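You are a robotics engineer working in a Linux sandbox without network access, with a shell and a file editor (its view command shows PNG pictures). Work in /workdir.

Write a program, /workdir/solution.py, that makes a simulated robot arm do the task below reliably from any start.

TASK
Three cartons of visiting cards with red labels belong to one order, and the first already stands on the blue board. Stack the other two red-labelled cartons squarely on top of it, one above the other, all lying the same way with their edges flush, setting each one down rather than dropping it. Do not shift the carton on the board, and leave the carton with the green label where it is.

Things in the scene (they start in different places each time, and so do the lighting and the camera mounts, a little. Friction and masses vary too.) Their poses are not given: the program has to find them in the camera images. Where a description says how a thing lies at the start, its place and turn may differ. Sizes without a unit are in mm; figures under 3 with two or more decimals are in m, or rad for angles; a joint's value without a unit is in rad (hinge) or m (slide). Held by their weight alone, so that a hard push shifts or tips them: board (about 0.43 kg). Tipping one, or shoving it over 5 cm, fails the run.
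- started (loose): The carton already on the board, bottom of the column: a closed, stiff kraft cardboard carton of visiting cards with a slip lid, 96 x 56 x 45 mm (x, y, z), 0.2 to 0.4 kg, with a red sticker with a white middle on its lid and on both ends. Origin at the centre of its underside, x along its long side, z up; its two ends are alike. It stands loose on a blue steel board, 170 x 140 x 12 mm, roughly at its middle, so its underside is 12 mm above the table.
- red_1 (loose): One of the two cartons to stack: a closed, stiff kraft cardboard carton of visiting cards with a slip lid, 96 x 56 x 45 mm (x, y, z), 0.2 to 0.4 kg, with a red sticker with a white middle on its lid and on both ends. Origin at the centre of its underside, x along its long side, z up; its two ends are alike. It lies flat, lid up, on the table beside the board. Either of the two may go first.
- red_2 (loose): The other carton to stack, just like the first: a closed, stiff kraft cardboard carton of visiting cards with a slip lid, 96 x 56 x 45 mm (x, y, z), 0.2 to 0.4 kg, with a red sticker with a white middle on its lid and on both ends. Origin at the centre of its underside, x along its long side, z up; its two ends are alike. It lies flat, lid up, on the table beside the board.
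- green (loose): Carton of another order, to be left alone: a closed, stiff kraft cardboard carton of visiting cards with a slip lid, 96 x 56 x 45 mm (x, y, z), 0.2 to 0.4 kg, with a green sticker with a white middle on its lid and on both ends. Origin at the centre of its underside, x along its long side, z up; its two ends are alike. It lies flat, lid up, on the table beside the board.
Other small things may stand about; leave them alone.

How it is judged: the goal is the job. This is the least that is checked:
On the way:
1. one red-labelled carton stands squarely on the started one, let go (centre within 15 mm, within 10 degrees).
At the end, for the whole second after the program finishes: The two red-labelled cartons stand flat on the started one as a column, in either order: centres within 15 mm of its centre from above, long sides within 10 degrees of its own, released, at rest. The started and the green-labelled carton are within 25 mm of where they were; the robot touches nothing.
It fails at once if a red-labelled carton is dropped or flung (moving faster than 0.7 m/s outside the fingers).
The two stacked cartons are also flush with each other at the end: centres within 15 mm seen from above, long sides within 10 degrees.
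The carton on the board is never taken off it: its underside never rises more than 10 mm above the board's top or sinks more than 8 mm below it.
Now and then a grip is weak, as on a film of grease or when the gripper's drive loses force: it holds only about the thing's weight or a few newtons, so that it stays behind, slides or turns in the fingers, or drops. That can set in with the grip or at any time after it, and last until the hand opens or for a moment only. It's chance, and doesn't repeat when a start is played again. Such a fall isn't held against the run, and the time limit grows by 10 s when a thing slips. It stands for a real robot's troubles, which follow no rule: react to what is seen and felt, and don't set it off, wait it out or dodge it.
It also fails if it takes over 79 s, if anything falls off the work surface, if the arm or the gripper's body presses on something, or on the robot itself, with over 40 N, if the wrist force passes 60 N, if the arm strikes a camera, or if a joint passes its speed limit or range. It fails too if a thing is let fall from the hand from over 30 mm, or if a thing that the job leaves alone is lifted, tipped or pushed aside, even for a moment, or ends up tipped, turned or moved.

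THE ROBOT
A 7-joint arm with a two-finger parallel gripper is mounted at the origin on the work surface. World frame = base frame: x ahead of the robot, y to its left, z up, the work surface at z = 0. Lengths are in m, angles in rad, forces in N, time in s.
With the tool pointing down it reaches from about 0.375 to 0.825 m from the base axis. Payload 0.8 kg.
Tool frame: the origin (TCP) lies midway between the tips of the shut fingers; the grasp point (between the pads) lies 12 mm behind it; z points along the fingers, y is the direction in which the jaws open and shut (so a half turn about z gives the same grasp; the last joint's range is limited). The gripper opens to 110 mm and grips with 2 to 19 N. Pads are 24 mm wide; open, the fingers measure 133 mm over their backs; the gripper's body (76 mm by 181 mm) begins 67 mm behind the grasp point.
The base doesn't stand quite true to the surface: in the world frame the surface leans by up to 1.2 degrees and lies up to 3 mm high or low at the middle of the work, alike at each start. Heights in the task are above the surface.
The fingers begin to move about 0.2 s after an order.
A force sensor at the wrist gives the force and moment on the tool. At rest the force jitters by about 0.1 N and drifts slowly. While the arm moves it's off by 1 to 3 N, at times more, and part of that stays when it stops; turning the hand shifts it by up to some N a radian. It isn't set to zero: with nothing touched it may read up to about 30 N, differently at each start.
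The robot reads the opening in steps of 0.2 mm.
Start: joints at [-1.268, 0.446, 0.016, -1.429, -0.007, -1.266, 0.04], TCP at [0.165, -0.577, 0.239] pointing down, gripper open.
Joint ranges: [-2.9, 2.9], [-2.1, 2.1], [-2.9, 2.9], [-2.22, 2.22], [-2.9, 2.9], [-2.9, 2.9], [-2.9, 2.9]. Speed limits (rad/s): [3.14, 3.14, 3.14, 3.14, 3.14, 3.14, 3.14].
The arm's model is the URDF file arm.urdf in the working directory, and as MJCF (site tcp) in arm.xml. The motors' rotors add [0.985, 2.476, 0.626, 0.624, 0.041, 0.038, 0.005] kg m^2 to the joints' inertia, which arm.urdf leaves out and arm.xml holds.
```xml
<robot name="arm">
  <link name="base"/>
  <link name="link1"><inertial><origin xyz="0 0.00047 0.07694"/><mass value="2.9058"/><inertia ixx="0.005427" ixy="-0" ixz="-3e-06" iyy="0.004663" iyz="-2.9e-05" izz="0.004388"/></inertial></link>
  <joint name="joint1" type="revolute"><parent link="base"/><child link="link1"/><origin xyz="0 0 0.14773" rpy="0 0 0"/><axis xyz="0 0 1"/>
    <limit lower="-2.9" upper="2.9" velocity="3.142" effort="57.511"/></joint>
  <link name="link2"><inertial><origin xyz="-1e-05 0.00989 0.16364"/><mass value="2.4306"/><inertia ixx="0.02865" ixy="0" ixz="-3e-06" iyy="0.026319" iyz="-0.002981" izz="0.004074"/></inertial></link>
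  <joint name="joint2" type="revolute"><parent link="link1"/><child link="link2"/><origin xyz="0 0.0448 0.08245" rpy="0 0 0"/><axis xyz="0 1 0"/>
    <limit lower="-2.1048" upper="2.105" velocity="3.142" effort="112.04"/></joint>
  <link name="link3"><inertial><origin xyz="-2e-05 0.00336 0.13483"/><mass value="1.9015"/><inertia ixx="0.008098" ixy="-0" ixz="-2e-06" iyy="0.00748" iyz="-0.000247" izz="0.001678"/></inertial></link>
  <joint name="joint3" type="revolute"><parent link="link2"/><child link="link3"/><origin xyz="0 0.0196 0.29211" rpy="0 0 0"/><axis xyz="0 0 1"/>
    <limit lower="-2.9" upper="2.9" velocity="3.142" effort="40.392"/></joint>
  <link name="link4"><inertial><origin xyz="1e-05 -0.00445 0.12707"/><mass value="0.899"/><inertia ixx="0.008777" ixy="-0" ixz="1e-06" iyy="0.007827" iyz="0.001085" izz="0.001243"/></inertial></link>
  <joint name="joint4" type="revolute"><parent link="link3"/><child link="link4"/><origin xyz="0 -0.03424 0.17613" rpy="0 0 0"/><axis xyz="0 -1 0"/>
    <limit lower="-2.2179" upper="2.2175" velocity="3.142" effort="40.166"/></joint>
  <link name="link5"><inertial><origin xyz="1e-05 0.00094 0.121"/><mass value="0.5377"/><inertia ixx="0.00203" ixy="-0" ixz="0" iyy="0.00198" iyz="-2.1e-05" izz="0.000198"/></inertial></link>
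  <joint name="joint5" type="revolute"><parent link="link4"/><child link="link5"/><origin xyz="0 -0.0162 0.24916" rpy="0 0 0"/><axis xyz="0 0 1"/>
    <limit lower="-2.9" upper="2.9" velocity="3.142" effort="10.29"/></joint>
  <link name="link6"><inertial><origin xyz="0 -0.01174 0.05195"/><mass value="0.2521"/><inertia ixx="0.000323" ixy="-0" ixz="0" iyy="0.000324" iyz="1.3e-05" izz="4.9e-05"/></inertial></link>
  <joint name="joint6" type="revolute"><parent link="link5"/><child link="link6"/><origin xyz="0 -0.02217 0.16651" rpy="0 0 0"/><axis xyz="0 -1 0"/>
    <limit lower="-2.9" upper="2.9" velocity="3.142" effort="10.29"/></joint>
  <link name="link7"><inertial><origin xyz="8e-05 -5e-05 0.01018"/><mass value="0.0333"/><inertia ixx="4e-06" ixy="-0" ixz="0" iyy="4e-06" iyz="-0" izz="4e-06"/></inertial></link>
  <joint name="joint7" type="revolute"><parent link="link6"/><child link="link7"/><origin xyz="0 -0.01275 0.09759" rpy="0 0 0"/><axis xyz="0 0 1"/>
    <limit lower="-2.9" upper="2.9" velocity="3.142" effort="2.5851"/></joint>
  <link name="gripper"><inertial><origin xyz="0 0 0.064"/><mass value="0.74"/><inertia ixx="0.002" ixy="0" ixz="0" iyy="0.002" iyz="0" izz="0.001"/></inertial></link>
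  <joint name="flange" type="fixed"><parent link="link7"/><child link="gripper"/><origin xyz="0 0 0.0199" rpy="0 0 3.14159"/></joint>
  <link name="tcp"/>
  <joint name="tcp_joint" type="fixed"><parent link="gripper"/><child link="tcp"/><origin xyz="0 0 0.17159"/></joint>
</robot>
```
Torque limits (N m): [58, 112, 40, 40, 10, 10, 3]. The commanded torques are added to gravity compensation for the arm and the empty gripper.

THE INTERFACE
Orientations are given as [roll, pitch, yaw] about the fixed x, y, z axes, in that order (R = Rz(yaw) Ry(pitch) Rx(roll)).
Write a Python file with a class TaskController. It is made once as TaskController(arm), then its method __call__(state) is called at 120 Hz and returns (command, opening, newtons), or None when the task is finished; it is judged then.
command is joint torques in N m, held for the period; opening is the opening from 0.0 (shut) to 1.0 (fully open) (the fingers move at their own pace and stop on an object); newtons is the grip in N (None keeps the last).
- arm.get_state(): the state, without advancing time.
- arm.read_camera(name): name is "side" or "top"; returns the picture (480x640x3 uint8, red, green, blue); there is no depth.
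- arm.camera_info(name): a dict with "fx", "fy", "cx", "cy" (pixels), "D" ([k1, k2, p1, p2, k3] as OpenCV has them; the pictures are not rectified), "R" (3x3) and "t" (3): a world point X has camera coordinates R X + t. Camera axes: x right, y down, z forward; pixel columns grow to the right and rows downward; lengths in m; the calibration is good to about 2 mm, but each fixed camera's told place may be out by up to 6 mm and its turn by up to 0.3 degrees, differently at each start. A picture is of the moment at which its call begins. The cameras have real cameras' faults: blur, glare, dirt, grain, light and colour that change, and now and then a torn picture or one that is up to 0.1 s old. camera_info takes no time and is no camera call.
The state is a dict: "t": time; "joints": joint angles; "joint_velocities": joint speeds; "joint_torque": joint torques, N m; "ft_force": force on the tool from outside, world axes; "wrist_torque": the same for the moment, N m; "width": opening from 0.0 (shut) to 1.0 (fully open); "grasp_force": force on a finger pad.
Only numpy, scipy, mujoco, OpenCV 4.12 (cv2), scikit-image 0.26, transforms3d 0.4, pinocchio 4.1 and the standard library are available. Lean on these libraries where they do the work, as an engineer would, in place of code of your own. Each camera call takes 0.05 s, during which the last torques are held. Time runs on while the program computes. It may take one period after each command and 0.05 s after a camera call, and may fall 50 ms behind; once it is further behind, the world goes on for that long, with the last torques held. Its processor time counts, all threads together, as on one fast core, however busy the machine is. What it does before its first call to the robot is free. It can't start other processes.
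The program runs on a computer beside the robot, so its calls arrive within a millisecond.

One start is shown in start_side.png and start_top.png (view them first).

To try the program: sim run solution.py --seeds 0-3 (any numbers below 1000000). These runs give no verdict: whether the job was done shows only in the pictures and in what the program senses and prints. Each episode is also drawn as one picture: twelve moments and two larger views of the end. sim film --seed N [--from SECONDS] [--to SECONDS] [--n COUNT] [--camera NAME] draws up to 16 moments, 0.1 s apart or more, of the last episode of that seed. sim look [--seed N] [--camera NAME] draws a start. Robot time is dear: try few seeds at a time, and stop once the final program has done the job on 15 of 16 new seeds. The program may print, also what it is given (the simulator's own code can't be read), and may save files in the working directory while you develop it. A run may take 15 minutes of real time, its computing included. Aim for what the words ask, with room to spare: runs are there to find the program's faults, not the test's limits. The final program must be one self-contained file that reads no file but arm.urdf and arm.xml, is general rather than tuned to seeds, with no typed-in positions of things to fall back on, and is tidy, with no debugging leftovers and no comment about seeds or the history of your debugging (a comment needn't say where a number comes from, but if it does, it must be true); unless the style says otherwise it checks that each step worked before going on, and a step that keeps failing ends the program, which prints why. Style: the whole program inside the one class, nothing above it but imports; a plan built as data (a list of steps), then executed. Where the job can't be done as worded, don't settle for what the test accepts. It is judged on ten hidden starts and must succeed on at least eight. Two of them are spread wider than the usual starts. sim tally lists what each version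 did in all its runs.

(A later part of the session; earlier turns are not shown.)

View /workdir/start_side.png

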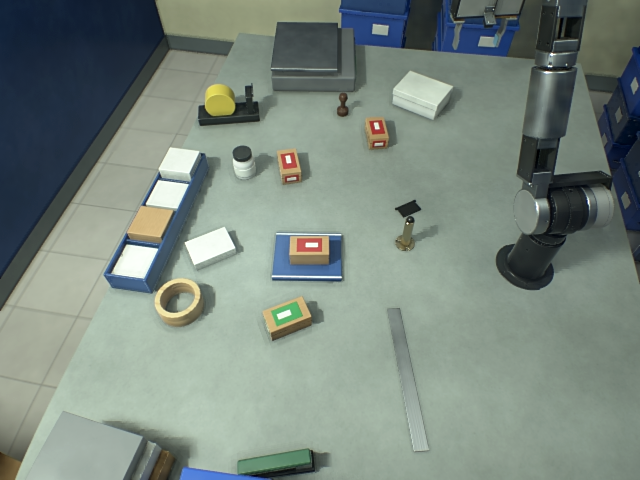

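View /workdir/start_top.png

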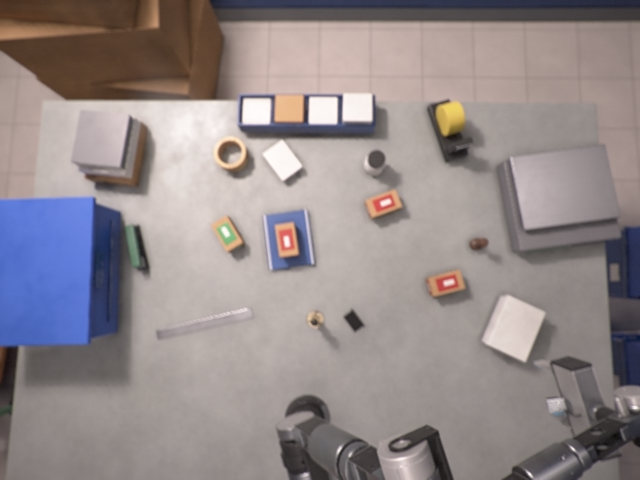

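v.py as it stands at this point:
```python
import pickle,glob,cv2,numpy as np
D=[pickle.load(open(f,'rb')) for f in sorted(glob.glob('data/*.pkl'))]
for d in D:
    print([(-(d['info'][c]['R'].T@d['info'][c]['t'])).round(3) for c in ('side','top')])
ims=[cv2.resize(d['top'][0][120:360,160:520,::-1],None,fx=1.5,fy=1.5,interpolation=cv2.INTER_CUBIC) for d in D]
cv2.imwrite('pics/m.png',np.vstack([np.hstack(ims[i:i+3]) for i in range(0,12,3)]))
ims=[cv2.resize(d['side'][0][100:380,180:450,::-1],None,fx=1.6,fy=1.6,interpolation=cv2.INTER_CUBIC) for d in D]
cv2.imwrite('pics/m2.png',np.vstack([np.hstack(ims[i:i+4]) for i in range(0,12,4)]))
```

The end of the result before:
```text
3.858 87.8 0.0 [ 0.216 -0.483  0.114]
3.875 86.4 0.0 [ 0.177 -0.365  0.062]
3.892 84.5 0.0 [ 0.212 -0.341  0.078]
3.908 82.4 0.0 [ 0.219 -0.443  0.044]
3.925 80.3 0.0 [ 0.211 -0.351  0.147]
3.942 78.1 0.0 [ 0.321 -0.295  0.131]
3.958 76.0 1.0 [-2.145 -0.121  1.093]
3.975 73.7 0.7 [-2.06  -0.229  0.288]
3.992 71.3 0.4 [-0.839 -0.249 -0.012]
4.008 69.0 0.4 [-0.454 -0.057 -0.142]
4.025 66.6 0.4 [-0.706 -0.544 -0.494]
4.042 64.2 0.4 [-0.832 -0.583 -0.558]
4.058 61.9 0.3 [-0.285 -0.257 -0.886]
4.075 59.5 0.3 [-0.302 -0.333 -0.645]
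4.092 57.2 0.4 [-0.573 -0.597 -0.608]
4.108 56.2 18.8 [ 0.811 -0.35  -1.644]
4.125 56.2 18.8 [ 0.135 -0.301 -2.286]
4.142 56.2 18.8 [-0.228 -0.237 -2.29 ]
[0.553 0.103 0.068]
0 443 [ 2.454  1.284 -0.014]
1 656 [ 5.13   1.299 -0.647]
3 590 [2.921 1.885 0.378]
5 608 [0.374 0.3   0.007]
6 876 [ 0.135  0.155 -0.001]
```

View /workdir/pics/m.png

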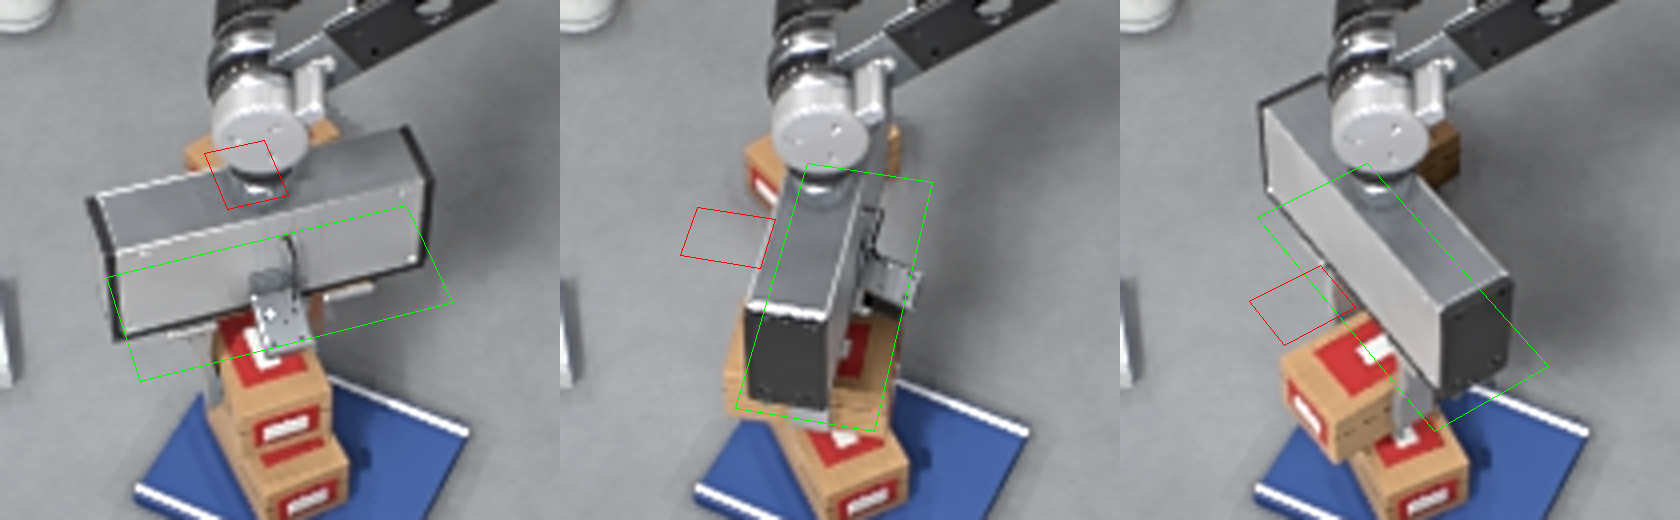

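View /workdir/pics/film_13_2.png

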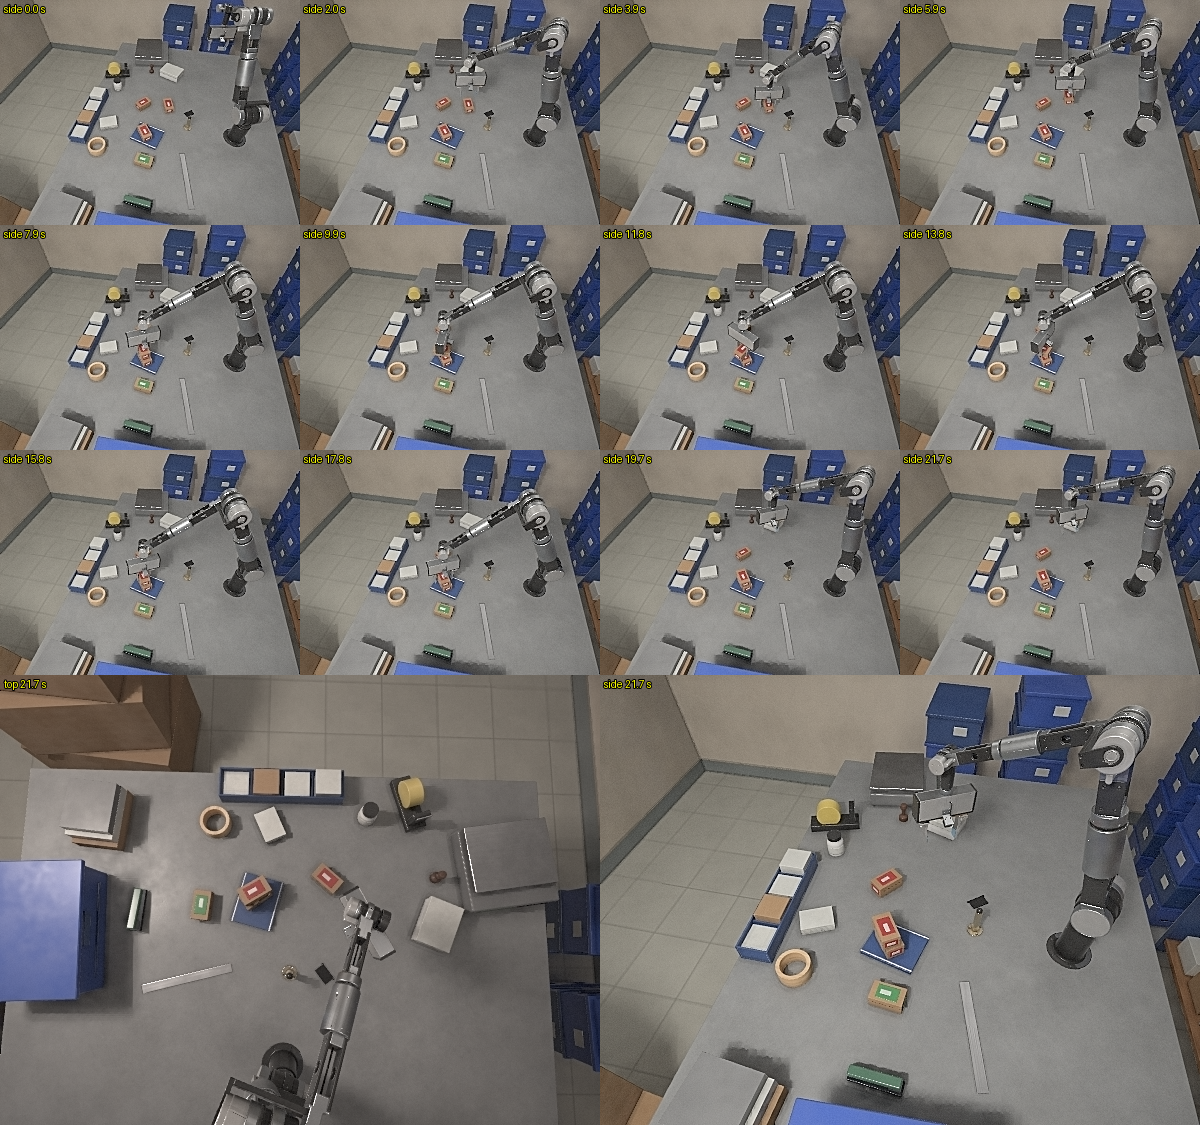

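```bash
cd /workdir; cat > solution.py <<'E'
import itertools
from types import SimpleNamespace

import cv2
import mujoco
import numpy as np
from scipy.interpolate import CubicSpline
from scipy.optimize import least_squares
from scipy.special import expit


class TaskController:
    """Stacks the two loose red-labelled cartons on the one that stands on the blue board.

    The plan is a list of steps, each a generator that yields once per control period and
    raises Fault if its check fails. After a fault the hand withdraws, the cameras look again
    and the plan resumes at the lowest level of the column that is not yet flush. A carton
    that stands askew on the column is gripped again and re-seated by the same steps.

    A pose is (x, y, z, yaw): of the lid's centre for a carton, of the TCP for the hand.
    """

    class Fault(Exception):
        """A step did not work, but the job can go on."""

    class Abort(Exception):
        """The job cannot go on."""

    # Cartons (m, rad). A lid's rectangles are (half length, half width, offset along the lid).
    LENGTH, WIDTH, HEIGHT, BOARD_HEIGHT = 0.096, 0.056, 0.045, 0.012
    LID, STICKER, PATCH = (0.048, 0.028, 0.0), (0.0307, 0.0197, 0.0), (0.0156, 0.0072, 0.0062)
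    FLUSH = (0.002, np.radians(1.5))        # offset and turn beyond which a carton is re-seated
    NEARLY_FLUSH = (0.005, np.radians(3))   # accepted once re-seats or time have run out
    COLUMN_RADIUS = 0.05

    # Vision.
    CAMERA_WEIGHTS = {"top": 0.6, "side": 0.4}
    KRAFT, WHITE = (200, 145, 95), (240, 235, 230)
    LABELS = {"red": (215, 60, 55), "green": (70, 175, 90)}
    SEARCH_X, SEARCH_Y, SEARCH_Z, CELL = (0.2, 0.88), (-0.62, 0.62), 0.075, 0.003
    MIN_MATCH = 0.6

    # Hand.
    STROKE, GRIP_FORCE, LOOSE_FORCE = 0.110, 19.0, 2.0
    OPENINGS = (0.092, 0.078, 0.108)        # tried in turn when the way down is blocked
    TIP_DEPTH = 0.027                       # of the fingertips below the lid
    BODY_SIZE, BODY_HEIGHT = (0.076, 0.181), 0.079
    TRANSIT_Z = 0.19
    CARRY_GAP, RESEAT_GAP = 0.035, 0.006    # between the held carton and the column

    # Arm.
    PERIOD = 1 / 120
    BANDWIDTH = np.array([24, 24, 24, 24, 30, 30, 40.0])
    DRY_FRICTION = np.array([1.8, 3.8, 0.7, 2.1, 0.3, 0.28, 0.1])
    VISCOUS_FRICTION = np.array([1.0, 1.0, 0.5, 1.4, 0.25, 0.25, 0.13])
    MAX_TORQUE = np.array([57, 112, 40, 40, 10, 10, 2.5])
    JOINT_SPEED, ELBOW_LIMIT, WRIST_LIMIT = 1.9, -2.19, 2.6

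    # Limits on retrying.
    TIME_LIMIT, SLIP_ALLOWANCE, RESEAT_TIME, CARTON_TIME = 79.0, 10.0, 12.0, 15.0
    MAX_FAULTS, MAX_RESEATS, MAX_LOOKS = 3, 2, 4

    def __init__(self, arm):
        cv2.setNumThreads(1)
        self.arm = arm
        self.model = mujoco.MjModel.from_xml_path("arm.xml")
        self.model.opt.gravity[:] = 0       # the robot compensates gravity itself
        self.data = mujoco.MjData(self.model)
        self.templates = {label: self.lid_template(rgb) for label, rgb in self.LABELS.items()}
        self.cameras = {name: self.make_camera(name) for name in self.CAMERA_WEIGHTS}

        self.state = None
        self.q_ref, self.v_ref, self.a_ref, self.integral = np.zeros((4, 7))
        self.pose = self.home = None
        self.resting = False
        self.opening, self.force = self.STROKE, self.GRIP_FORCE
        self.holding = False

        self.base = None                    # the carton on the board
        self.top, self.top_level = None, 0  # the uppermost carton of the column
        self.loose, self.others = [], []    # red cartons off the column; green ones
        self.move = None                    # the pick and place under way
        self.bias = np.zeros(3)             # x, y, yaw as the cameras see it, less the arm's own
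        self.bias_cov = np.diag([0.006, 0.006, 0.015]) ** 2
        self.blocked = 0
        self.reseats = {1: 0, 2: 0}
        self.deadline = self.TIME_LIMIT

        self.plan = self.build_plan()
        self.program = self.execute()

    def __call__(self, state):
        self.state = state
        try:
            next(self.program)
        except StopIteration:
            return None
        return self.torques(), self.opening / self.STROKE, self.force

    # ------------------------------------------------------------------ plan

    def build_plan(self):
        """The steps, as (level of the column, action)."""
        per_carton = [self.approach, self.grip, self.lift, self.carry, self.set_down,
                      self.withdraw, self.inspect]
        return [(0, self.survey)] + [(level, action) for level in (1, 2) for action in per_carton]

    def execute(self):
        self.q_ref = np.array(self.state["joints"])
        self.pose = self.hand_pose()
        self.home = self.pose.copy()
        faults = dict.fromkeys(self.plan, 0)
        index = 0
        try:
            while index < len(self.plan):
                step = level, action = self.plan[index]
                try:
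                    yield from action(level)
                except self.Fault as fault:
                    name = f"{action.__name__} (level {level})"
                    self.report(f"{name}: {fault}")
                    yield from self.withdraw(level)
                    faults[step] += 1
                    if faults[step] > self.MAX_FAULTS:
                        raise self.Abort(f"{name} keeps failing: {fault}")
                    yield from self.look()
                    index = self.resume_index()
                else:
                    index = self.resume_index() if action == self.inspect else index + 1
            self.report("done: the column stands flush")
        except self.Abort as reason:
            self.report(f"giving up: {reason}")

    def resume_index(self):
        """Where the plan goes on, judged by the column as it was last seen."""
        level = self.top_level
        if level == 0 or self.top_is_flush():
            level += 1
        starts = [i for i, (step_level, _) in enumerate(self.plan) if step_level == level]
        return starts[0] if starts else len(self.plan)

    def top_is_flush(self):
        offset, turn = self.misfit()
        needed = self.RESEAT_TIME + (2 - self.top_level) * (self.CARTON_TIME + self.RESEAT_TIME)
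        exhausted = self.reseats[self.top_level] >= self.MAX_RESEATS
        hurried = self.state["t"] + needed > self.deadline
        max_offset, max_turn = self.NEARLY_FLUSH if exhausted or hurried else self.FLUSH
        if offset <= max_offset and turn <= max_turn:
            return True
        if self.reseats[self.top_level] > self.MAX_RESEATS:
            raise self.Abort(f"re-seating does not bring level {self.top_level} flush")
        return False

    def misfit(self):
        """Offset and turn of the column's top carton against the one on the board."""
        return self.distance(self.top, self.base), abs(self.wrap(self.top[3] - self.base[3]))

    def report(self, text):
        print(f"[{self.state['t']:5.1f} s] {text}")

    # ----------------------------------------------------------------- steps

    def survey(self, level):
        """Finds the carton on the board and the two to stack."""
        for _ in range(self.MAX_LOOKS):
            yield from self.look()
            if len(self.loose) == 2:
                return
        if not self.loose:
            raise self.Abort("no loose red-labelled carton is in sight")

    def approach(self, level):
        """Chooses the carton for this level and brings the open fingers down around it."""
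        reseat = self.top_level == level
        if reseat:
            self.reseats[level] += 1
            carton = self.top
        elif self.loose:
            # The nearer one goes first, while the column is still too low to be in the way.
            carton = min(self.loose, key=lambda c: self.distance(c, self.base))
        else:
            raise self.Fault("no red-labelled carton lies lid up in sight")
        goal = self.base + [0, 0, level * self.HEIGHT, 0]
        depth = self.TIP_DEPTH if reseat else self.grip_depth(carton)
        pick, place = self.hand_poses(carton, goal, depth)
        self.move = SimpleNamespace(carton=carton, pick=pick, place=place, reseat=reseat,
                                    held_true=False)

        self.opening = self.OPENINGS[self.blocked % len(self.OPENINGS)]
        yield from self.go(self.at_height(pick, max(self.TRANSIT_Z, carton[2] + 0.04)), 0.75)
        yield from self.go(self.at_height(pick, carton[2] + 0.012), 0.35)
        if (yield from self.lower_to(pick[2], 0.05, 7.0)):
            self.blocked += 1
            raise self.Fault("the fingers met something on the way down")
        yield from self.wait(0.15)

    def grip(self, level):
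        self.opening, self.force = 0.0, self.GRIP_FORCE
        yield from self.wait(1.2, until=lambda: self.state["grasp_force"] > 0.8 * self.GRIP_FORCE)
        yield from self.wait(0.1)
        if abs(self.gap() - self.WIDTH) > 0.004:
            raise self.Fault(f"the fingers closed to {1000 * self.gap():.0f} mm")
        if self.state["grasp_force"] < 0.5 * self.GRIP_FORCE:
            raise self.Fault(f"the grip is only {self.state['grasp_force']:.1f} N")
        self.move.gripped_at = self.hand_pose()
        self.holding = True

    def lift(self, level):
        gap = self.RESEAT_GAP if self.move.reseat else self.CARRY_GAP
        yield from self.go(self.at_height(self.pose, self.move.place[2] + gap), 0.2)

    def carry(self, level):
        over_column = self.at_height(self.move.place, self.pose[2])
        yield from self.go(over_column, 0.4, self.detour(over_column))
        yield from self.wait(0.1)

    def set_down(self, level):
        """Lowers the carton until the column is felt to bear it."""
        z = self.move.place[2]
        landed = yield from self.lower_to(z + 0.005, 0.03, 3.5)
        if not landed:
            landed = yield from self.lower_to(z - 0.008, 0.012, 3.0)
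        self.move.held_true = landed and self.pose[2] < z + 0.006
        if self.pose[2] >= z + 0.006:
            # It has slid or turned in the fingers: a loose grip lets it settle flat.
            self.report(f"touched {1000 * (self.pose[2] - z):.0f} mm early, easing the grip")
            self.holding, self.force = False, self.LOOSE_FORCE
            yield from self.wait(0.4)
            yield from self.lower_to(z + 0.002, 0.025, 8.0)
        elif not landed:
            raise self.Abort("the column was not felt under the carton")
        self.move.released_at = self.hand_pose()

    def withdraw(self, level):
        """Lets go, rises straight up and leaves the cameras' view."""
        self.holding = False
        self.opening, self.force = max(self.opening, self.OPENINGS[0]), self.GRIP_FORCE
        yield from self.wait(1.5, until=lambda: self.gap() > self.opening - 0.004)
        if self.gap() < self.WIDTH + 0.01:
            raise self.Abort("the fingers do not open")
        yield from self.go(self.at_height(self.pose, max(self.TRANSIT_Z, self.pose[2] + 0.02)), 0.3)
        yield from self.go(self.home, 0.75)

    def inspect(self, level):
        """Checks that the carton stands on the column, and learns from where it stands."""
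        yield from self.look()
        if self.top_level != level:
            raise self.Fault("the carton is not on the column")
        offset, turn = self.misfit()
        self.report(f"level {level} stands {1000 * offset:.1f} mm and "
                    f"{np.degrees(turn):.1f} deg from flush")
        if self.move.held_true:
            self.learn_bias(self.move, self.top)

    # ---------------------------------------------------- grasps and routes

    def hand_poses(self, carton, goal, depth):
        """The hand's poses at pick and place, with the half turns that suit the last joint."""
        shift = np.array([self.bias[0], self.bias[1], depth, self.bias[2]])
        pick, place = carton - shift, goal - shift
        options = []
        for i, j in itertools.product(range(-2, 3), repeat=2):
            poses = pick + [0, 0, 0, i * np.pi], place + [0, 0, 0, j * np.pi]
            first, last = (np.arctan2(p[1], p[0]) - p[3] for p in poses)
            if max(abs(first), abs(last)) < self.WRIST_LIMIT:
                options.append((abs(first) + abs(last) + 3 * abs(last - first), poses))
        return min(options, key=lambda option: option[0])[1]

    def grip_depth(self, carton):
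        """The usual depth, or less where the gripper's body would come down on the column."""
        def footprint(pose, size):
            return tuple(1000 * pose[:2]), tuple(1000 * np.array(size)), np.degrees(pose[3])

        body = footprint(carton, np.add(self.BODY_SIZE, 0.02))
        column = footprint(self.top, (self.LENGTH, self.WIDTH))
        if cv2.rotatedRectangleIntersection(body, column)[0] == cv2.INTERSECT_NONE:
            return self.TIP_DEPTH
        return min(self.TIP_DEPTH, carton[2] + self.BODY_HEIGHT - self.top[2] - 0.005)

    def detour(self, goal):
        """The radial bulge of the route that keeps the load from passing over other cartons."""
        cartons = self.others + [c for c in self.loose if c is not self.move.carton]
        if self.move.reseat or not cartons:
            return 0.0

        def cost(bulge):
            route = self.route(goal, bulge)
            radius = np.hypot(route[:, 0], route[:, 1])
            if bulge and not 0.41 < radius[len(radius) // 2] < 0.7:
                return np.inf
            clearance = min(self.distance(p, c) for p in route for c in cartons)
            return 0.1 * abs(bulge) - min(clearance, 0.11)

        return min(np.arange(-6, 7) * 0.02, key=cost)

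    def learn_bias(self, move, seen):
        """Kalman update of the offset between cameras and arm from one pick and place.

        The fingers centre and square the carton across its width; along its length it stays
        where it was gripped.
        """
        start, end = move.gripped_at, move.released_at
        along_start, along_end = self.heading(start[3]), self.heading(end[3])
        across_end = self.heading(end[3] + np.pi / 2)
        overhang = (move.carton - start)[:2] @ along_start
        offset = (seen - end)[:2]
        measured = np.array([offset @ along_end - overhang, offset @ across_end,
                             self.wrap(seen[3] - end[3])])
        h = np.array([[*(along_end - along_start), 0], [*across_end, 0], [0, 0, 1]])
        noise = np.diag([0.003, 0.0007, 0.008]) ** 2
        cov = self.bias_cov + np.diag([0.0005, 0.0005, 0.002]) ** 2
        gain = cov @ h.T @ np.linalg.inv(h @ cov @ h.T + noise)
        self.bias = self.bias + gain @ (measured - h @ self.bias)
        self.bias_cov = cov - gain @ h @ cov

    # ---------------------------------------------------------------- motion

    def wait(self, seconds, until=lambda: False):
        end = self.state["t"] + seconds
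        while self.state["t"] < end and not until():
            yield from self.tick()

    def tick(self):
        """One control period, with a check that a held carton is still there."""
        yield
        if self.holding and self.gap() < self.WIDTH - 0.006:
            self.holding = False
            self.deadline = self.TIME_LIMIT + self.SLIP_ALLOWANCE
            yield from self.brake()
            raise self.Fault("the carton slipped out of the fingers")

    def go(self, goal, speed, bulge=0.0):
        """A minimum-jerk move to a pose, at no more than the given speed."""
        route = self.route(goal, bulge)
        path = self.joint_path(route)
        length = np.linalg.norm(np.diff(route[:, :3], axis=0), axis=1).sum()
        steepest = np.abs(path(np.linspace(0, 1, 25), 1)).max()
        duration = max(1.875 * length / speed, 1.875 * steepest / self.JOINT_SPEED,
                       0.3 + 1.2 * np.sqrt(length))
        start, u = self.state["t"], 0.0
        while u < 1:
            u = min(1.0, (self.state["t"] - start) / duration)
            self.follow(path, u ** 3 * (10 - 15 * u + 6 * u * u),
                        30 * (u * (1 - u)) ** 2 / duration,
                        60 * u * (1 - u) * (1 - 2 * u) / duration ** 2)
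            yield from self.tick()
        self.pose = route[-1]

    def lower_to(self, z, speed, max_force):
        """Goes straight down until z or until pushed back; returns whether it was pushed back."""
        top = self.pose
        drop = top[2] - z
        if drop <= 0:
            return False
        path = self.joint_path(self.route(self.at_height(top, z), count=4))
        forces = [self.state["ft_force"][2]] * 3
        s, ramp, touched = 0.0, 0.0, False
        while s < 1 and not touched:
            ramp = min(1.0, ramp + self.PERIOD / 0.08)
            s = min(1.0, s + ramp * speed * self.PERIOD / drop)
            self.follow(path, s, ramp * speed / drop, 0.0)
            yield from self.tick()
            forces.append(self.state["ft_force"][2])
            touched = min(forces[-2:]) - np.median(forces[-60:-2]) > max_force
        self.follow(path, s, 0.0, 0.0)
        self.pose = self.at_height(top, top[2] - s * drop)
        return touched

    def brake(self):
        """Brings the arm to rest in the middle of a move."""
        steps = 24
        self.a_ref = -self.v_ref / (steps * self.PERIOD)
        for _ in range(steps):
            self.v_ref = self.v_ref + self.a_ref * self.PERIOD
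            self.q_ref = self.q_ref + self.v_ref * self.PERIOD
            yield
        self.v_ref, self.a_ref = np.zeros((2, 7))
        self.pose = self.hand_pose(self.q_ref)

    def route(self, goal, bulge=0.0, count=13):
        """Poses from the present one to the goal, on an arc about the robot's base."""
        ends = np.array([self.pose, goal])
        polar = np.c_[np.hypot(ends[:, 0], ends[:, 1]), np.arctan2(ends[:, 1], ends[:, 0]),
                      ends[:, 2:]]
        radius, azimuth, z, yaw = np.linspace(*polar, count).T
        radius = radius + bulge * np.sin(np.linspace(0, np.pi, count))
        return np.c_[radius * np.cos(azimuth), radius * np.sin(azimuth), z, yaw]

    def joint_path(self, route):
        """A spline through the joint angles of a route, over 0 to 1."""
        joints = [self.q_ref]
        for pose in route[1:]:
            joints.append(self.inverse_kinematics(pose, joints[-1]))
        return CubicSpline(np.linspace(0, 1, len(joints)), joints)

    def follow(self, path, s, rate, acceleration):
        slope = path(s, 1)
        self.q_ref, self.v_ref = path(s), slope * rate
        self.a_ref = slope * acceleration + path(s, 2) * rate ** 2

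    def inverse_kinematics(self, pose, q):
        """Joint angles with the tool down and joint 3 unmoved; at the elbow's limit it leans."""
        c, s = self.heading(pose[3])
        wanted = np.array([[c, s, 0], [s, -c, 0], [0, 0, -1]])
        weights = np.array([1, 1, 1, 0.03, 0.03, 0.03])
        q = q.copy()
        for _ in range(12):
            position, rotation, jacobian = self.forward_kinematics(q)
            error = np.r_[pose[:3] - position, cv2.Rodrigues(wanted @ rotation.T)[0].ravel()]
            for free in ([0, 1, 3, 4, 5, 6], [0, 1, 4, 5, 6]):
                step = np.zeros(7)
                step[free] = np.linalg.lstsq(weights[:, None] * jacobian[:, free],
                                             weights * error, rcond=None)[0]
                if q[3] > self.ELBOW_LIMIT or step[3] >= 0:
                    break
            q += step
            q[3] = max(q[3], self.ELBOW_LIMIT)
            if np.abs(step).max() < 2e-3:
                break
        if (np.linalg.norm(error[:3]) > 0.003
                or np.any(np.abs(q) > self.model.jnt_range[:, 1] - 0.02)):
            raise self.Abort(f"{pose[:3].round(3)} is out of reach")
        return q

    def forward_kinematics(self, q):
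        self.data.qpos[:] = q
        mujoco.mj_kinematics(self.model, self.data)
        mujoco.mj_comPos(self.model, self.data)
        tcp = self.data.site("tcp")
        jacobian = np.zeros((6, 7))
        mujoco.mj_jacSite(self.model, self.data, jacobian[:3], jacobian[3:], tcp.id)
        return tcp.xpos.copy(), tcp.xmat.reshape(3, 3).copy(), jacobian

    def hand_pose(self, q=None):
        """The hand's pose, as measured unless q is given; its yaw runs on with the last joint."""
        q = self.state["joints"] if q is None else q
        position, rotation, _ = self.forward_kinematics(q)
        rough = q[0] - q[6]
        yaw = np.arctan2(rotation[1, 0], rotation[0, 0])
        return np.r_[position, rough + self.wrap(yaw - rough)]

    def gap(self):
        return self.state["width"] * self.STROKE

    def torques(self):
        """Computed-torque PID control with friction feed-forward."""
        if self.resting:
            return np.zeros(7)
        q, w = self.state["joints"], self.BANDWIDTH
        error = self.q_ref - q
        self.integral = np.clip(self.integral + 5 * w * w * error * self.PERIOD, -60, 60)
        self.data.qpos[:], self.data.qvel[:] = q, self.v_ref
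        self.data.qacc[:] = (self.a_ref + w * w * error + self.integral
                             + 1.7 * w * (self.v_ref - self.state["joint_velocities"]))
        mujoco.mj_inverse(self.model, self.data)
        friction = (self.DRY_FRICTION * np.tanh(self.v_ref / 0.01)
                    + self.VISCOUS_FRICTION * self.v_ref)
        return np.clip(self.data.qfrc_inverse + friction, -self.MAX_TORQUE, self.MAX_TORQUE)

    # ---------------------------------------------------------------- vision

    def look(self):
        """Updates the column and the loose cartons, with the arm at rest out of the way."""
        yield from self.wait(0.1)
        self.resting = True
        for _ in range(self.MAX_LOOKS):
            frames = {name: [] for name in self.cameras}
            for name in 3 * list(self.cameras):
                yield
                frames[name].append(self.arm.read_camera(name))
            # The median of three frames is rid of a torn or a stale one.
            found = self.read_scene({name: np.maximum(np.minimum(a, b),
                                                      np.minimum(np.maximum(a, b), c))
                                     for name, (a, b, c) in frames.items()})
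            yield
            if found:
                break
        else:
            raise self.Abort("the cameras do not show a carton on the board")
        self.q_ref, self.integral = np.array(self.state["joints"]), np.zeros(7)
        self.pose = self.hand_pose()
        self.resting = False

    def read_scene(self, images):
        """Sorts the lids in the pictures into column, loose and other; False if no column."""
        sightings = [lid for name, image in images.items() for lid in self.find_lids(name, image)]
        groups = self.pair_up(sightings)
        reds = [group for group in groups if group[0].label == "red"]
        if self.base is None and not self.find_base(reds, images):
            return False
        column, loose = [], []
        for group in reds:
            level = round((self.lid_height(group) - self.base[2]) / self.HEIGHT)
            pose = self.locate(group, self.base[2] + level * self.HEIGHT)
            if 0 <= level <= 2 and self.distance(pose, self.base) < self.COLUMN_RADIUS:
                column.append((len(group), level, pose))
            else:
                loose.append(self.locate_loose(group))
        if not column:
            return False
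        _, self.top_level, self.top = max(column, key=lambda entry: entry[:2])
        if self.top_level == 0:
            self.base = self.top
        self.loose = loose
        self.others = [self.locate_loose(group) for group in groups if group[0].label != "red"]
        return True

    def find_base(self, reds, images):
        """Takes the red carton with blue around it as the base; makes the cameras agree on it."""
        z = self.BOARD_HEIGHT + self.HEIGHT
        angles = np.linspace(0, 2 * np.pi, 36, endpoint=False)
        ring = 0.06 * np.c_[np.cos(angles), np.sin(angles), 0 * angles] - [0, 0, self.HEIGHT]

        def blue_share(group):
            shares = []
            for name, image in images.items():
                pixels = self.project(self.cameras[name], self.locate(group, z)[:3] + ring)
                rgb = cv2.remap(image, pixels[None].astype(np.float32), None, cv2.INTER_LINEAR)[0]
                shares.append(np.mean(rgb[:, 2] > 1.35 * rgb[:, 0] + 5))
            return max(shares)

        group = max(reds, key=blue_share, default=None)
        if group is None or blue_share(group) < 0.3:
            return False
        self.base = self.locate(group, z)
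        for lid in group:
            camera = self.cameras[lid.camera]
            camera.centre = camera.centre + self.base[:3] - self.on_plane(lid, z)
        return True

    def pair_up(self, sightings):
        """Groups the sightings of the same lid by the two cameras."""
        pairs = []
        for a, b in itertools.combinations(sightings, 2):
            if a.camera != b.camera and a.label == b.label and abs(self.wrap(a.yaw - b.yaw)) < 0.25:
                z = self.lid_height([a, b])
                miss = self.distance(self.on_plane(a, z), self.on_plane(b, z))
                if miss < 0.03 and 0.015 < z < 0.18:
                    pairs.append((miss, [a, b]))
        groups, used = [], set()
        for group in [pair for _, pair in sorted(pairs, key=lambda p: p[0])] + [
                [lid] for lid in sightings]:
            if used.isdisjoint(map(id, group)):
                used.update(map(id, group))
                groups.append(group)
        return groups

    def lid_height(self, group):
        """By triangulation, or from the lid's apparent size if only one camera sees it."""
        if len(group) == 1:
            return group[0].z
        low, high = ((self.on_plane(group[0], z) - self.on_plane(group[1], z))[:2] for z in (0, 1))
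        return -low @ (high - low) / np.sum((high - low) ** 2)

    def locate_loose(self, group):
        return self.locate(group, self.lid_height(group) if len(group) > 1 else self.HEIGHT)

    def locate(self, group, z):
        """The pose of a lid at height z, averaged over its sightings."""
        weights = [self.CAMERA_WEIGHTS[lid.camera] for lid in group]
        yaw = group[0].yaw
        return np.average([[*self.on_plane(lid, z), yaw + self.wrap(lid.yaw - yaw)]
                           for lid in group], axis=0, weights=weights)

    def on_plane(self, lid, z):
        centre = self.cameras[lid.camera].centre
        return centre + lid.ray * (z - centre[2]) / lid.ray[2]

    def find_lids(self, name, image):
        """Matches the lid's pattern, at all turns, around the spots of strongest label colour."""
        camera = self.cameras[name]
        plan_view = self.channels(cv2.remap(image, camera.plan_map, None, cv2.INTER_LINEAR))
        redness = np.ascontiguousarray(plan_view[..., 0])
        contrast = cv2.GaussianBlur(redness, (0, 0), 5) - cv2.blur(redness, (41, 41))
        lids = []
        for label, strength, count in (("red", contrast.copy(), 10), ("green", -contrast, 4)):
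            for _ in range(count):
                spot = cv2.minMaxLoc(strength)[3]
                cv2.circle(strength, spot, 14, 0, -1)
                score, pose = self.match_lid(plan_view, spot, self.templates[label])
                if score > self.MIN_MATCH and all(
                        self.distance(pose, lid.rough) > 0.03 for lid in lids):
                    x, y, z, yaw = self.fit_lid(camera, image, pose)
                    lids.append(SimpleNamespace(camera=name, label=label, rough=pose, z=z, yaw=yaw,
                                                ray=np.array([x, y, z]) - camera.centre))
        return lids

    def match_lid(self, plan_view, spot, template):
        """The best correlation with the template near a spot of the plan view, and its pose."""
        rows, columns = template.shape[:2]
        reach = 7
        size = np.array([columns, rows]) + 2 * reach
        best = (-1.0, None)
        for yaw in np.radians(np.arange(0, 360, 15)):
            turn = np.c_[self.heading(yaw), self.heading(yaw + np.pi / 2)]
            patch = cv2.warpAffine(plan_view, np.c_[turn, spot - turn @ (size - 1) / 2],
                                   tuple(size), flags=cv2.INTER_LINEAR | cv2.WARP_INVERSE_MAP)
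            _, score, _, at = cv2.minMaxLoc(cv2.matchTemplate(patch, template,
                                                              cv2.TM_CCOEFF_NORMED))
            if score > best[0]:
                x, y = (spot + turn @ np.subtract(at, reach)) * self.CELL
                best = score, np.array([self.SEARCH_X[0] + x, self.SEARCH_Y[0] + y,
                                        self.SEARCH_Z, yaw])
        return best

    def fit_lid(self, camera, image, pose):
        """Refines a lid's pose by fitting a blurred drawing of it, colours free, to the picture."""
        def outline(p, rectangle):
            half_length, half_width, offset = rectangle
            corners = np.array([[1, 1], [1, -1], [-1, -1], [-1, 1]]) * [half_length, half_width]
            axes = np.array([self.heading(p[3]), self.heading(p[3] + np.pi / 2)])
            return self.project(camera, np.c_[p[:2] + (corners + [offset, 0]) @ axes, [p[2]] * 4])

        def depths(corners):
            """How far each pixel lies inside each of the four edges."""
            edges = np.roll(corners, -1, axis=0) - corners
            inward = edges[:, ::-1] * [-1, 1] / np.linalg.norm(edges, axis=1, keepdims=True)
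            return inward @ pixels.T - np.sum(corners * inward, axis=1, keepdims=True)

        def residuals(p):
            lid, sticker, patch = (expit(depths(outline(p, rectangle)) / p[4])
                                   for rectangle in (self.LID, self.STICKER, self.PATCH))
            regions = np.vstack([1 - lid, lid.prod(0), sticker.prod(0), patch.prod(0), slopes])
            tints = np.linalg.solve(regions @ regions.T + 1e-6 * np.eye(len(regions)),
                                    regions @ colours)
            return (colours - regions.T @ tints).ravel()

        p = np.r_[pose, 0.7]
        for _ in range(2):
            corners = outline(p, self.LID)
            low = np.maximum(corners.min(axis=0).astype(int) - 2, 0)
            high = np.minimum(corners.max(axis=0).astype(int) + 4, image.shape[1::-1])
            pixels = np.mgrid[low[0]:high[0], low[1]:high[1]].reshape(2, -1).T
            pixels = pixels[depths(corners).min(axis=0) > -1.5]
            colours = self.channels(image[pixels[:, 1], pixels[:, 0]])
            slopes = (pixels - pixels.mean(axis=0)).T / 20
            p = least_squares(residuals, p, x_scale=[0.002, 0.002, 0.004, 0.05, 0.2], method="lm",
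                              ftol=1e-3, diff_step=1e-5).x
        return p[:4]

    def lid_template(self, label_colour):
        """The inner part of a lid, at the plan view's scale."""
        x, y = np.meshgrid(np.arange(-44.5, 45) / 1000, np.arange(-26.5, 27) / 1000)
        drawing = np.full(x.shape + (3,), self.KRAFT, np.float32)
        for (half_length, half_width, offset), colour in ((self.STICKER, label_colour),
                                                          (self.PATCH, self.WHITE)):
            drawing[(abs(x - offset) < half_length) & (abs(y) < half_width)] = colour
        scale = 0.001 / self.CELL
        drawing = cv2.resize(drawing, None, fx=scale, fy=scale, interpolation=cv2.INTER_AREA)
        return self.channels(cv2.GaussianBlur(drawing, (0, 0), 0.9))

    def make_camera(self, name):
        info = self.arm.camera_info(name)
        rotation = np.array(info["R"])
        camera = SimpleNamespace(
            matrix=np.array([[info["fx"], 0, info["cx"]], [0, info["fy"], info["cy"]], [0, 0, 1]]),
            distortion=np.array(info["D"], float), rotation=rotation,
            centre=-rotation.T @ info["t"])
        # Pixel coordinates of the plan view: the plane at SEARCH_Z, one pixel to a cell.
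        size = [round((high - low) / self.CELL) for low, high in (self.SEARCH_X, self.SEARCH_Y)]
        origin = np.array([self.SEARCH_X[0], self.SEARCH_Y[0], self.SEARCH_Z])
        cell_to_ray = rotation @ np.c_[self.CELL * np.eye(3)[:, :2], origin - camera.centre]
        camera.plan_map = cv2.initUndistortRectifyMap(
            camera.matrix, camera.distortion, np.linalg.inv(cell_to_ray), np.eye(3), size,
            cv2.CV_32FC2)[0]
        return camera

    @staticmethod
    def project(camera, points):
        rays = (points - camera.centre) @ camera.rotation.T
        return cv2.projectPoints(rays, np.zeros(3), np.zeros(3), camera.matrix,
                                 camera.distortion)[0][:, 0]

    @staticmethod
    def channels(rgb):
        """Red less green, green less blue, and half of green for brightness."""
        return rgb.astype(np.float32) @ np.array([[1, 0, 0], [-1, 1, 0.5], [0, -1, 0]], np.float32)

    # -------------------------------------------------------------- geometry

    @staticmethod
    def at_height(pose, z):
        return np.array([pose[0], pose[1], z, pose[3]])

    @staticmethod
    def distance(a, b):
        """Between two poses, seen from above."""
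        return np.hypot(a[0] - b[0], a[1] - b[1])

    @staticmethod
    def heading(yaw):
        return np.array([np.cos(yaw), np.sin(yaw)])

    @staticmethod
    def wrap(angle):
        """Into the half turn about zero, as a carton's two ends are alike."""
        return (angle + np.pi / 2) % np.pi - np.pi / 2
E
cat > off.py <<'E'
import pickle,glob,numpy as np,time,cv2
from solution import TaskController as T
np.set_printoptions(suppress=True,precision=1,linewidth=200)
class A:
    def __init__(s,d): s.d=d
    def camera_info(s,n): return s.d['info'][n]
rows=[]
for k,f in enumerate(sorted(glob.glob('data/*.pkl'))):
    d=pickle.load(open(f,'rb')); c=T(A(d)); ims={n:np.median(d[n][:3],0).astype(np.uint8) for n in('top','side')}
    t=time.process_time(); ok=c.read_scene(ims); t=time.process_time()-t
    print(k,ok,round(t,2),c.top_level,len(c.loose),len(c.others))
    G=c.pair_up([l for n in ims for l in c.find_lids(n,ims[n])])
    for g in G:
        z=c.lid_height(g); p=c.locate(g,z)
        print('   ',g[0].label,len(g),p[:3]*1000,'size z',np.array([l.z for l in g])*1000,'yaw',np.degrees([c.wrap(l.yaw) for l in g]),'miss %.1f'%(1000*c.distance(c.on_plane(g[0],z),c.on_plane(g[-1],z))))
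        if len(g)==2 and c.distance(p,c.base)>.05: rows.append([*(p-c.base)[:2],1,z])
r=np.array(rows); s=np.linalg.lstsq(r[:,:3],r[:,3],rcond=None)[0]; print(s*1000,np.std(r[:,:3]@s-r[:,3]))
E
OMP_NUM_THREADS=1 python off.py
```

```text
0 True 3.6 0 2 1
    red 2 [605.5 -86.8  57. ] size z [69.6 71.2] yaw [-89.9 -88.8] miss 0.0
    red 2 [ 588.  -231.4   47.2] size z [61.4 60.5] yaw [-81.7 -81.9] miss 0.2
    red 2 [487.4 278.6  40.9] size z [62.2 53.3] yaw [-66.4 -66.5] miss 0.3
    green 2 [ 454.2 -231.    49.3] size z [64.2 60.8] yaw [-18.4 -18.5] miss 0.4
1 True 3.88 0 2 1
    red 2 [553.7 103.2  57. ] size z [67.2 56.9] yaw [-54. -54.] miss 0.0
    green 2 [518.5 279.6  45.5] size z [59.8 43.8] yaw [-6.  -5.6] miss 0.3
    red 2 [ 615.4 -134.7   43.8] size z [63.  53.1] yaw [49.3 50.5] miss 0.6
    red 2 [ 445.6 -154.1   46.5] size z [57.6 48.6] yaw [-69.9 -69.9] miss 1.4
2 True 3.57 0 2 1
    red 2 [628.3  30.9  57. ] size z [74.1 62.9] yaw [-39.4 -40.3] miss 0.1
    red 2 [ 501.6 -187.4   49.1] size z [79.9 58.7] yaw [-48.5 -48.8] miss 0.1
    red 2 [466.1 301.4  46. ] size z [69.2 55.7] yaw [80.5 81.2] miss 0.3
    green 2 [ 402.4 -246.2   51.3] size z [60.8 57.3] yaw [-34.1 -33.9] miss 0.7
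3 True 3.54 0 2 1
    red 2 [498.8  13.8  57. ] size z [74.6 62.3] yaw [-29.5 -26.8] miss 0.0
    green 2 [526.5 341.8  44.4] size z [51.5 40. ] yaw [12.1 13.3] miss 0.9
    red 2 [ 548.7 -276.4   43.5] size z [70.9 55.7] yaw [74.1 74.8] miss 1.1
    red 2 [ 401.2 -422.7   47. ] size z [73.7 56. ] yaw [-65.6 -65.6] miss 2.6
4 True 3.84 0 2 1
    red 2 [508.7  93.   57. ] size z [62.  60.4] yaw [39.4 40.2] miss 0.0
    red 2 [ 423.8 -116.    48.7] size z [52.  58.3] yaw [50.6 51.5] miss 0.9
    red 2 [551.5 298.8  42.7] size z [67.4 45.7] yaw [-40.1 -39.3] miss 1.3
    green 2 [ 641.5 -277.2   45.8] size z [51.4 51. ] yaw [-23.5 -22.8] miss 2.2
5 True 3.57 0 2 1
    red 2 [599.4  76.4  57. ] size z [60.8 53.8] yaw [12.  13.2] miss 0.0
    red 2 [559.4 244.   45.4] size z [54.  44.4] yaw [-19.9 -19.1] miss 1.5
    green 2 [ 598.2 -212.8   46.4] size z [53.8 47.2] yaw [1.8 2.7] miss 2.1
    red 2 [ 502.2 -347.4   49.3] size z [70.5 50.6] yaw [-38.5 -38. ] miss 3.1
6 True 3.71 0 2 1
    red 2 [499.7  57.6  57. ] size z [68.1 68.5] yaw [12.1 12.6] miss 0.0
    green 2 [543.6 229.9  42.4] size z [53.1 54.1] yaw [-6.4 -6.2] miss 0.8
    red 2 [ 674.  -185.3   46.4] size z [58.8 57.5] yaw [82.  82.3] miss 1.3
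    red 2 [ 415.4 -342.5   49.4] size z [65.3 61.6] yaw [77.6 78.2] miss 2.2
7 True 3.83 0 2 1
    red 2 [512.3 -43.1  57. ] size z [65.4 64. ] yaw [-15.5 -15.7] miss 0.0
    red 2 [604.  166.   41.2] size z [64.8 58.6] yaw [-62.8 -62.9] miss 0.1
    green 2 [ 434.4 -308.1   49.5] size z [60.1 70.3] yaw [40.8 42.1] miss 0.2
    red 2 [ 662.1 -207.8   44.5] size z [60.7 61. ] yaw [69.9 70.8] miss 0.2
8 True 4.07 0 2 1
    red 2 [441.6  -2.9  57. ] size z [68.  63.3] yaw [-10.   -9.6] miss 0.0
    green 2 [ 417.2 -310.1   49.9] size z [60.6 62.1] yaw [-4.6 -4.4] miss 0.2
    red 2 [464.5 271.2  41.3] size z [54.4 47.6] yaw [10.1 10.6] miss 0.3
    red 2 [ 510.3 -240.2   46.9] size z [63.1 57.8] yaw [-21. -20.] miss 0.5
9 True 3.53 0 2 1
    red 2 [653.  -22.2  56.9] size z [77.1 52.8] yaw [17. 18.] miss 0.0
    red 2 [ 537.1 -178.1   46.7] size z [76.5 51.6] yaw [40.4 41.2] miss 2.0
    red 2 [ 334.2 -347.2   50.7] size z [95.9 53.9] yaw [62.6 63.7] miss 5.3
    green 1 [477.3 292.5  42. ] size z [42.] yaw [19.8] miss 0.0
10 True 3.78 0 2 1
    red 2 [575.1  57.4  57. ] size z [70.8 55.4] yaw [-3.3 -2.2] miss 0.0
    red 2 [ 678.9 -159.7   43.4] size z [55.5 46.2] yaw [-40.4 -39.9] miss 0.5
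    green 2 [ 439.6 -257.6   49.6] size z [59.  57.2] yaw [19.3 20.3] miss 1.2
    red 2 [461.  392.7  46.8] size z [59.4 42.1] yaw [-6.1 -5.1] miss 1.7
11 True 3.42 0 2 1
    red 2 [438.2  49.9  57. ] size z [79.2 64.5] yaw [76.6 76.7] miss 0.0
    green 2 [578.6 273.1  39.3] size z [59.6 47.7] yaw [-5.9 -5.4] miss 0.4
    red 2 [ 580.  -369.7   46. ] size z [97.6 58.3] yaw [54.6 54.8] miss 0.9
    red 1 [ 351.5 -262.3   57.8] size z [57.8] yaw [-24.8] miss 0.0
[-15.1  -7.   45. ] 0.0015298568661911926
```

```bash
cd /workdir; python - <<'E'
s=open('solution.py').read()
a=s.index('    def match_lid'); b=s.index('    def fit_lid')
s=s[:a]+'''    def match_lid(self, plan_view, spot, template):
        """The best correlation with the template near a spot of the plan view, and its pose."""
        turns, rows, columns, _ = self.patch_offsets.shape
        where = (self.patch_offsets + np.float32(spot)).reshape(turns * rows, columns, 2)
        patches = cv2.remap(plan_view, where, None, cv2.INTER_LINEAR)
        scores = cv2.matchTemplate(patches, template, cv2.TM_CCOEFF_NORMED)
        scores[np.arange(len(scores)) % rows > 2 * self.MATCH_REACH] = -1   # across two patches
        _, score, _, (column, row) = cv2.minMaxLoc(scores)
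        x, y = self.CELL * where[row:row + template.shape[0],
                                 column:column + template.shape[1]].mean(axis=(0, 1))
        return score, np.array([self.SEARCH_X[0] + x, self.SEARCH_Y[0] + y, self.SEARCH_Z,
                                self.MATCH_TURNS[row // rows]])

'''+s[b:]
s=s.replace('''    def make_camera(self''','''    def make_patch_offsets(self):
        """For each turn, the cells about a spot over which the template is slid."""
        rows, columns = np.add(self.templates["red"].shape[:2], 2 * self.MATCH_REACH)
        grid = np.dstack(np.meshgrid(np.arange(columns) - (columns - 1) / 2,
                                     np.arange(rows) - (rows - 1) / 2))
        return np.float32([grid @ [self.heading(yaw), self.heading(yaw + np.pi / 2)]
                           for yaw in self.MATCH_TURNS])

    def make_camera(self''')
s=s.replace("    MIN_MATCH = 0.6\n","    MATCH_TURNS, MATCH_REACH, MIN_MATCH = np.radians(np.arange(0, 360, 15)), 5, 0.6\n")
s=s.replace("        self.cameras = {","        self.patch_offsets = self.make_patch_offsets()\n        self.cameras = {")
s=s.replace('''            level = round((self.lid_height(group) - self.base[2]) / self.HEIGHT)
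''','''            level = self.lid_level(group)
''')
a=s.index('    def lid_height'); b=s.index('        low, high = ((self.on_plane')
s=s[:a]+'''    def lid_level(self, group):
        """The level of the column at whose height a lid lies; one camera alone can only guess."""
        if len(group) > 1:
            return round((self.lid_height(group) - self.base[2]) / self.HEIGHT)
        return min(range(3), key=lambda level: 0.015 * abs(level - self.top_level) + self.distance(
            self.locate(group, self.base[2] + level * self.HEIGHT), self.base))

    def lid_height(self, group):
        """The height at which the two cameras' rays to a lid come closest."""
'''+s[b:]
s=s.replace("rough=pose, z=z, yaw=yaw,","rough=pose, yaw=yaw,")
s=s.replace("        self.move.released_at = self.hand_pose()\n","        self.move.released_at = self.hand_pose()\n        self.top_level = level\n")
open('solution.py','w').write(s)
E
sed -i "s/'size z',np.array(\[l.z for l in g\])\*1000,//" off.py
OMP_NUM_THREADS=1 python -m cProfile -s tottime off.py | head -85
```

```text
0 True 2.01 0 2 1
    red 2 [605.5 -86.8  57. ] yaw [-89.9 -88.8] miss 0.0
    red 2 [ 588.  -231.4   47.2] yaw [-81.7 -81.9] miss 0.2
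    red 2 [487.4 278.6  40.9] yaw [-66.4 -66.5] miss 0.3
    green 2 [ 454.2 -231.    49.3] yaw [-18.4 -18.5] miss 0.4
1 True 2.05 0 2 1
    red 2 [553.7 103.2  57. ] yaw [-54. -54.] miss 0.0
    green 2 [518.5 279.6  45.5] yaw [-6.  -5.6] miss 0.3
    red 2 [ 615.4 -134.7   43.8] yaw [49.3 50.5] miss 0.6
    red 2 [ 445.6 -154.1   46.5] yaw [-69.9 -69.9] miss 1.4
2 True 2.21 0 2 1
    red 2 [628.3  30.9  57. ] yaw [-39.4 -40.3] miss 0.1
    red 2 [ 501.6 -187.4   49.1] yaw [-48.5 -48.8] miss 0.1
    red 2 [466.1 301.4  46. ] yaw [80.5 81.2] miss 0.3
    green 2 [ 402.4 -246.2   51.3] yaw [-34.1 -33.9] miss 0.7
3 True 2.38 0 2 1
    red 2 [498.8  13.8  57. ] yaw [-29.5 -26.8] miss 0.0
    green 2 [526.5 341.8  44.4] yaw [12.1 13.3] miss 0.9
    red 2 [ 548.7 -276.4   43.5] yaw [74.1 74.8] miss 1.1
    red 2 [ 401.2 -422.6   47. ] yaw [-65.6 -65.6] miss 2.6
4 True 2.43 0 2 1
    red 2 [508.7  93.   57. ] yaw [39.4 40.2] miss 0.0
    red 2 [ 423.8 -116.    48.7] yaw [50.6 51.5] miss 0.9
    red 2 [551.5 298.8  42.7] yaw [-40.1 -39.3] miss 1.3
    green 2 [ 641.5 -277.2   45.8] yaw [-23.5 -22.8] miss 2.2
5 True 2.25 0 2 1
    red 2 [599.4  76.4  57. ] yaw [12.  13.2] miss 0.0
    red 2 [559.4 244.   45.4] yaw [-19.9 -19.1] miss 1.5
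    green 2 [ 598.2 -212.8   46.4] yaw [1.8 2.7] miss 2.1
    red 2 [ 502.2 -347.4   49.3] yaw [-38.5 -38. ] miss 3.1
6 True 2.05 0 2 1
    red 2 [499.7  57.6  57. ] yaw [12.1 12.6] miss 0.0
    green 2 [543.6 229.9  42.4] yaw [-6.4 -6.2] miss 0.8
    red 2 [ 674.  -185.3   46.4] yaw [82.  82.3] miss 1.3
    red 2 [ 415.4 -342.5   49.4] yaw [77.6 78.2] miss 2.2
7 True 2.23 0 2 1
    red 2 [512.3 -43.1  57. ] yaw [-15.5 -15.7] miss 0.0
    red 2 [604.  166.   41.2] yaw [-62.8 -62.9] miss 0.1
    green 2 [ 434.4 -308.1   49.5] yaw [40.8 42.1] miss 0.2
    red 2 [ 662.1 -207.8   44.5] yaw [69.9 70.8] miss 0.2
8 True 1.94 0 2 1
    red 2 [441.6  -2.9  57. ] yaw [-10.   -9.6] miss 0.0
    green 2 [ 417.2 -310.1   49.9] yaw [-4.6 -4.4] miss 0.2
    red 2 [464.5 271.2  41.3] yaw [10.1 10.6] miss 0.3
    red 2 [ 510.3 -240.2   46.9] yaw [-21. -20.] miss 0.5
9 True 1.89 0 2 1
    red 2 [653.  -22.2  56.9] yaw [17. 18.] miss 0.0
    red 2 [ 537.1 -178.1   46.7] yaw [40.3 41.2] miss 2.0
    red 2 [ 334.2 -347.2   50.7] yaw [62.6 63.7] miss 5.3
         3052079 function calls (3033511 primitive calls) in 49.740 seconds

   Ordered by: internal time

   ncalls  tottime  percall  cumtime  percall filename:lineno(function)
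      560   29.101    0.052   29.101    0.052 {matchTemplate}
    23310    4.492    0.000    4.492    0.000 {projectPoints}
    80469    3.757    0.000    3.757    0.000 {method 'reduce' of 'numpy.ufunc' objects}
    30552    1.108    0.000   10.451    0.000 solution.py:623(<genexpr>)
    23230    1.055    0.000    2.696    0.000 solution.py:616(depths)
    23230    0.690    0.000    0.961    0.000 numeric.py:1219(roll)
     7638    0.672    0.000   12.075    0.002 solution.py:622(residuals)
    23418    0.615    0.000    1.013    0.000 _index_tricks_impl.py:344(__getitem__)
       20    0.591    0.030    0.591    0.030 {method 'partition' of 'numpy.ndarray' objects}
    23230    0.574    0.000    6.794    0.000 solution.py:610(outline)
       10    0.403    0.040    0.403    0.040 {built-in method _pickle.load}
      204    0.385    0.002    0.385    0.002 {method 'copy' of 'numpy.ndarray' objects}
    86777    0.374    0.000    0.374    0.000 {built-in method numpy.asanyarray}
    23310    0.321    0.000    4.848    0.000 solution.py:678(project)
   202052    0.295    0.000    0.300    0.000 {built-in method numpy.array}
     7638    0.245    0.000    0.459    0.000 _linalg.py:382(solve)
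      680    0.229    0.000    0.229    0.000 {remap}
    46940    0.214    0.000    0.256    0.000 solution.py:700(heading)
    23546    0.205    0.000    0.393    0.000 _linalg.py:2623(norm)
      316    0.205    0.001    7.338    0.023 {built-in method scipy.optimize._minpack._lmder}
      560    0.203    0.000   29.580    0.053 solution.py:595(match_lid)
    46698    0.154    0.000    0.187    0.000 fromnumeric.py:3523(ndim)
    23439    0.143    0.000    0.208    0.000 numeric.py:1420(normalize_axis_tuple)
       20    0.141    0.007    0.141    0.007 {initUndistortRectifyMap}
     1273    0.131    0.000   10.520    0.008 _numdiff.py:663(_dense_difference)
     7638    0.125    0.000    0.212    0.000 shape_base.py:220(vstack)
   295707    0.120    0.000    0.128    0.000 {built-in method builtins.isinstance}
    23582    0.098    0.000    0.197    0.000 fromnumeric.py:69(_wrapreduction)
  104/101    0.082    0.001    0.088    0.001 {built-in method _imp.create_dynamic}
    21181    0.077    0.000    0.077    0.000 {method 'astype' of 'numpy.ndarray' objects}
     1273    0.072    0.000   10.853    0.009 _numdiff.py:278(approx_derivative)
```

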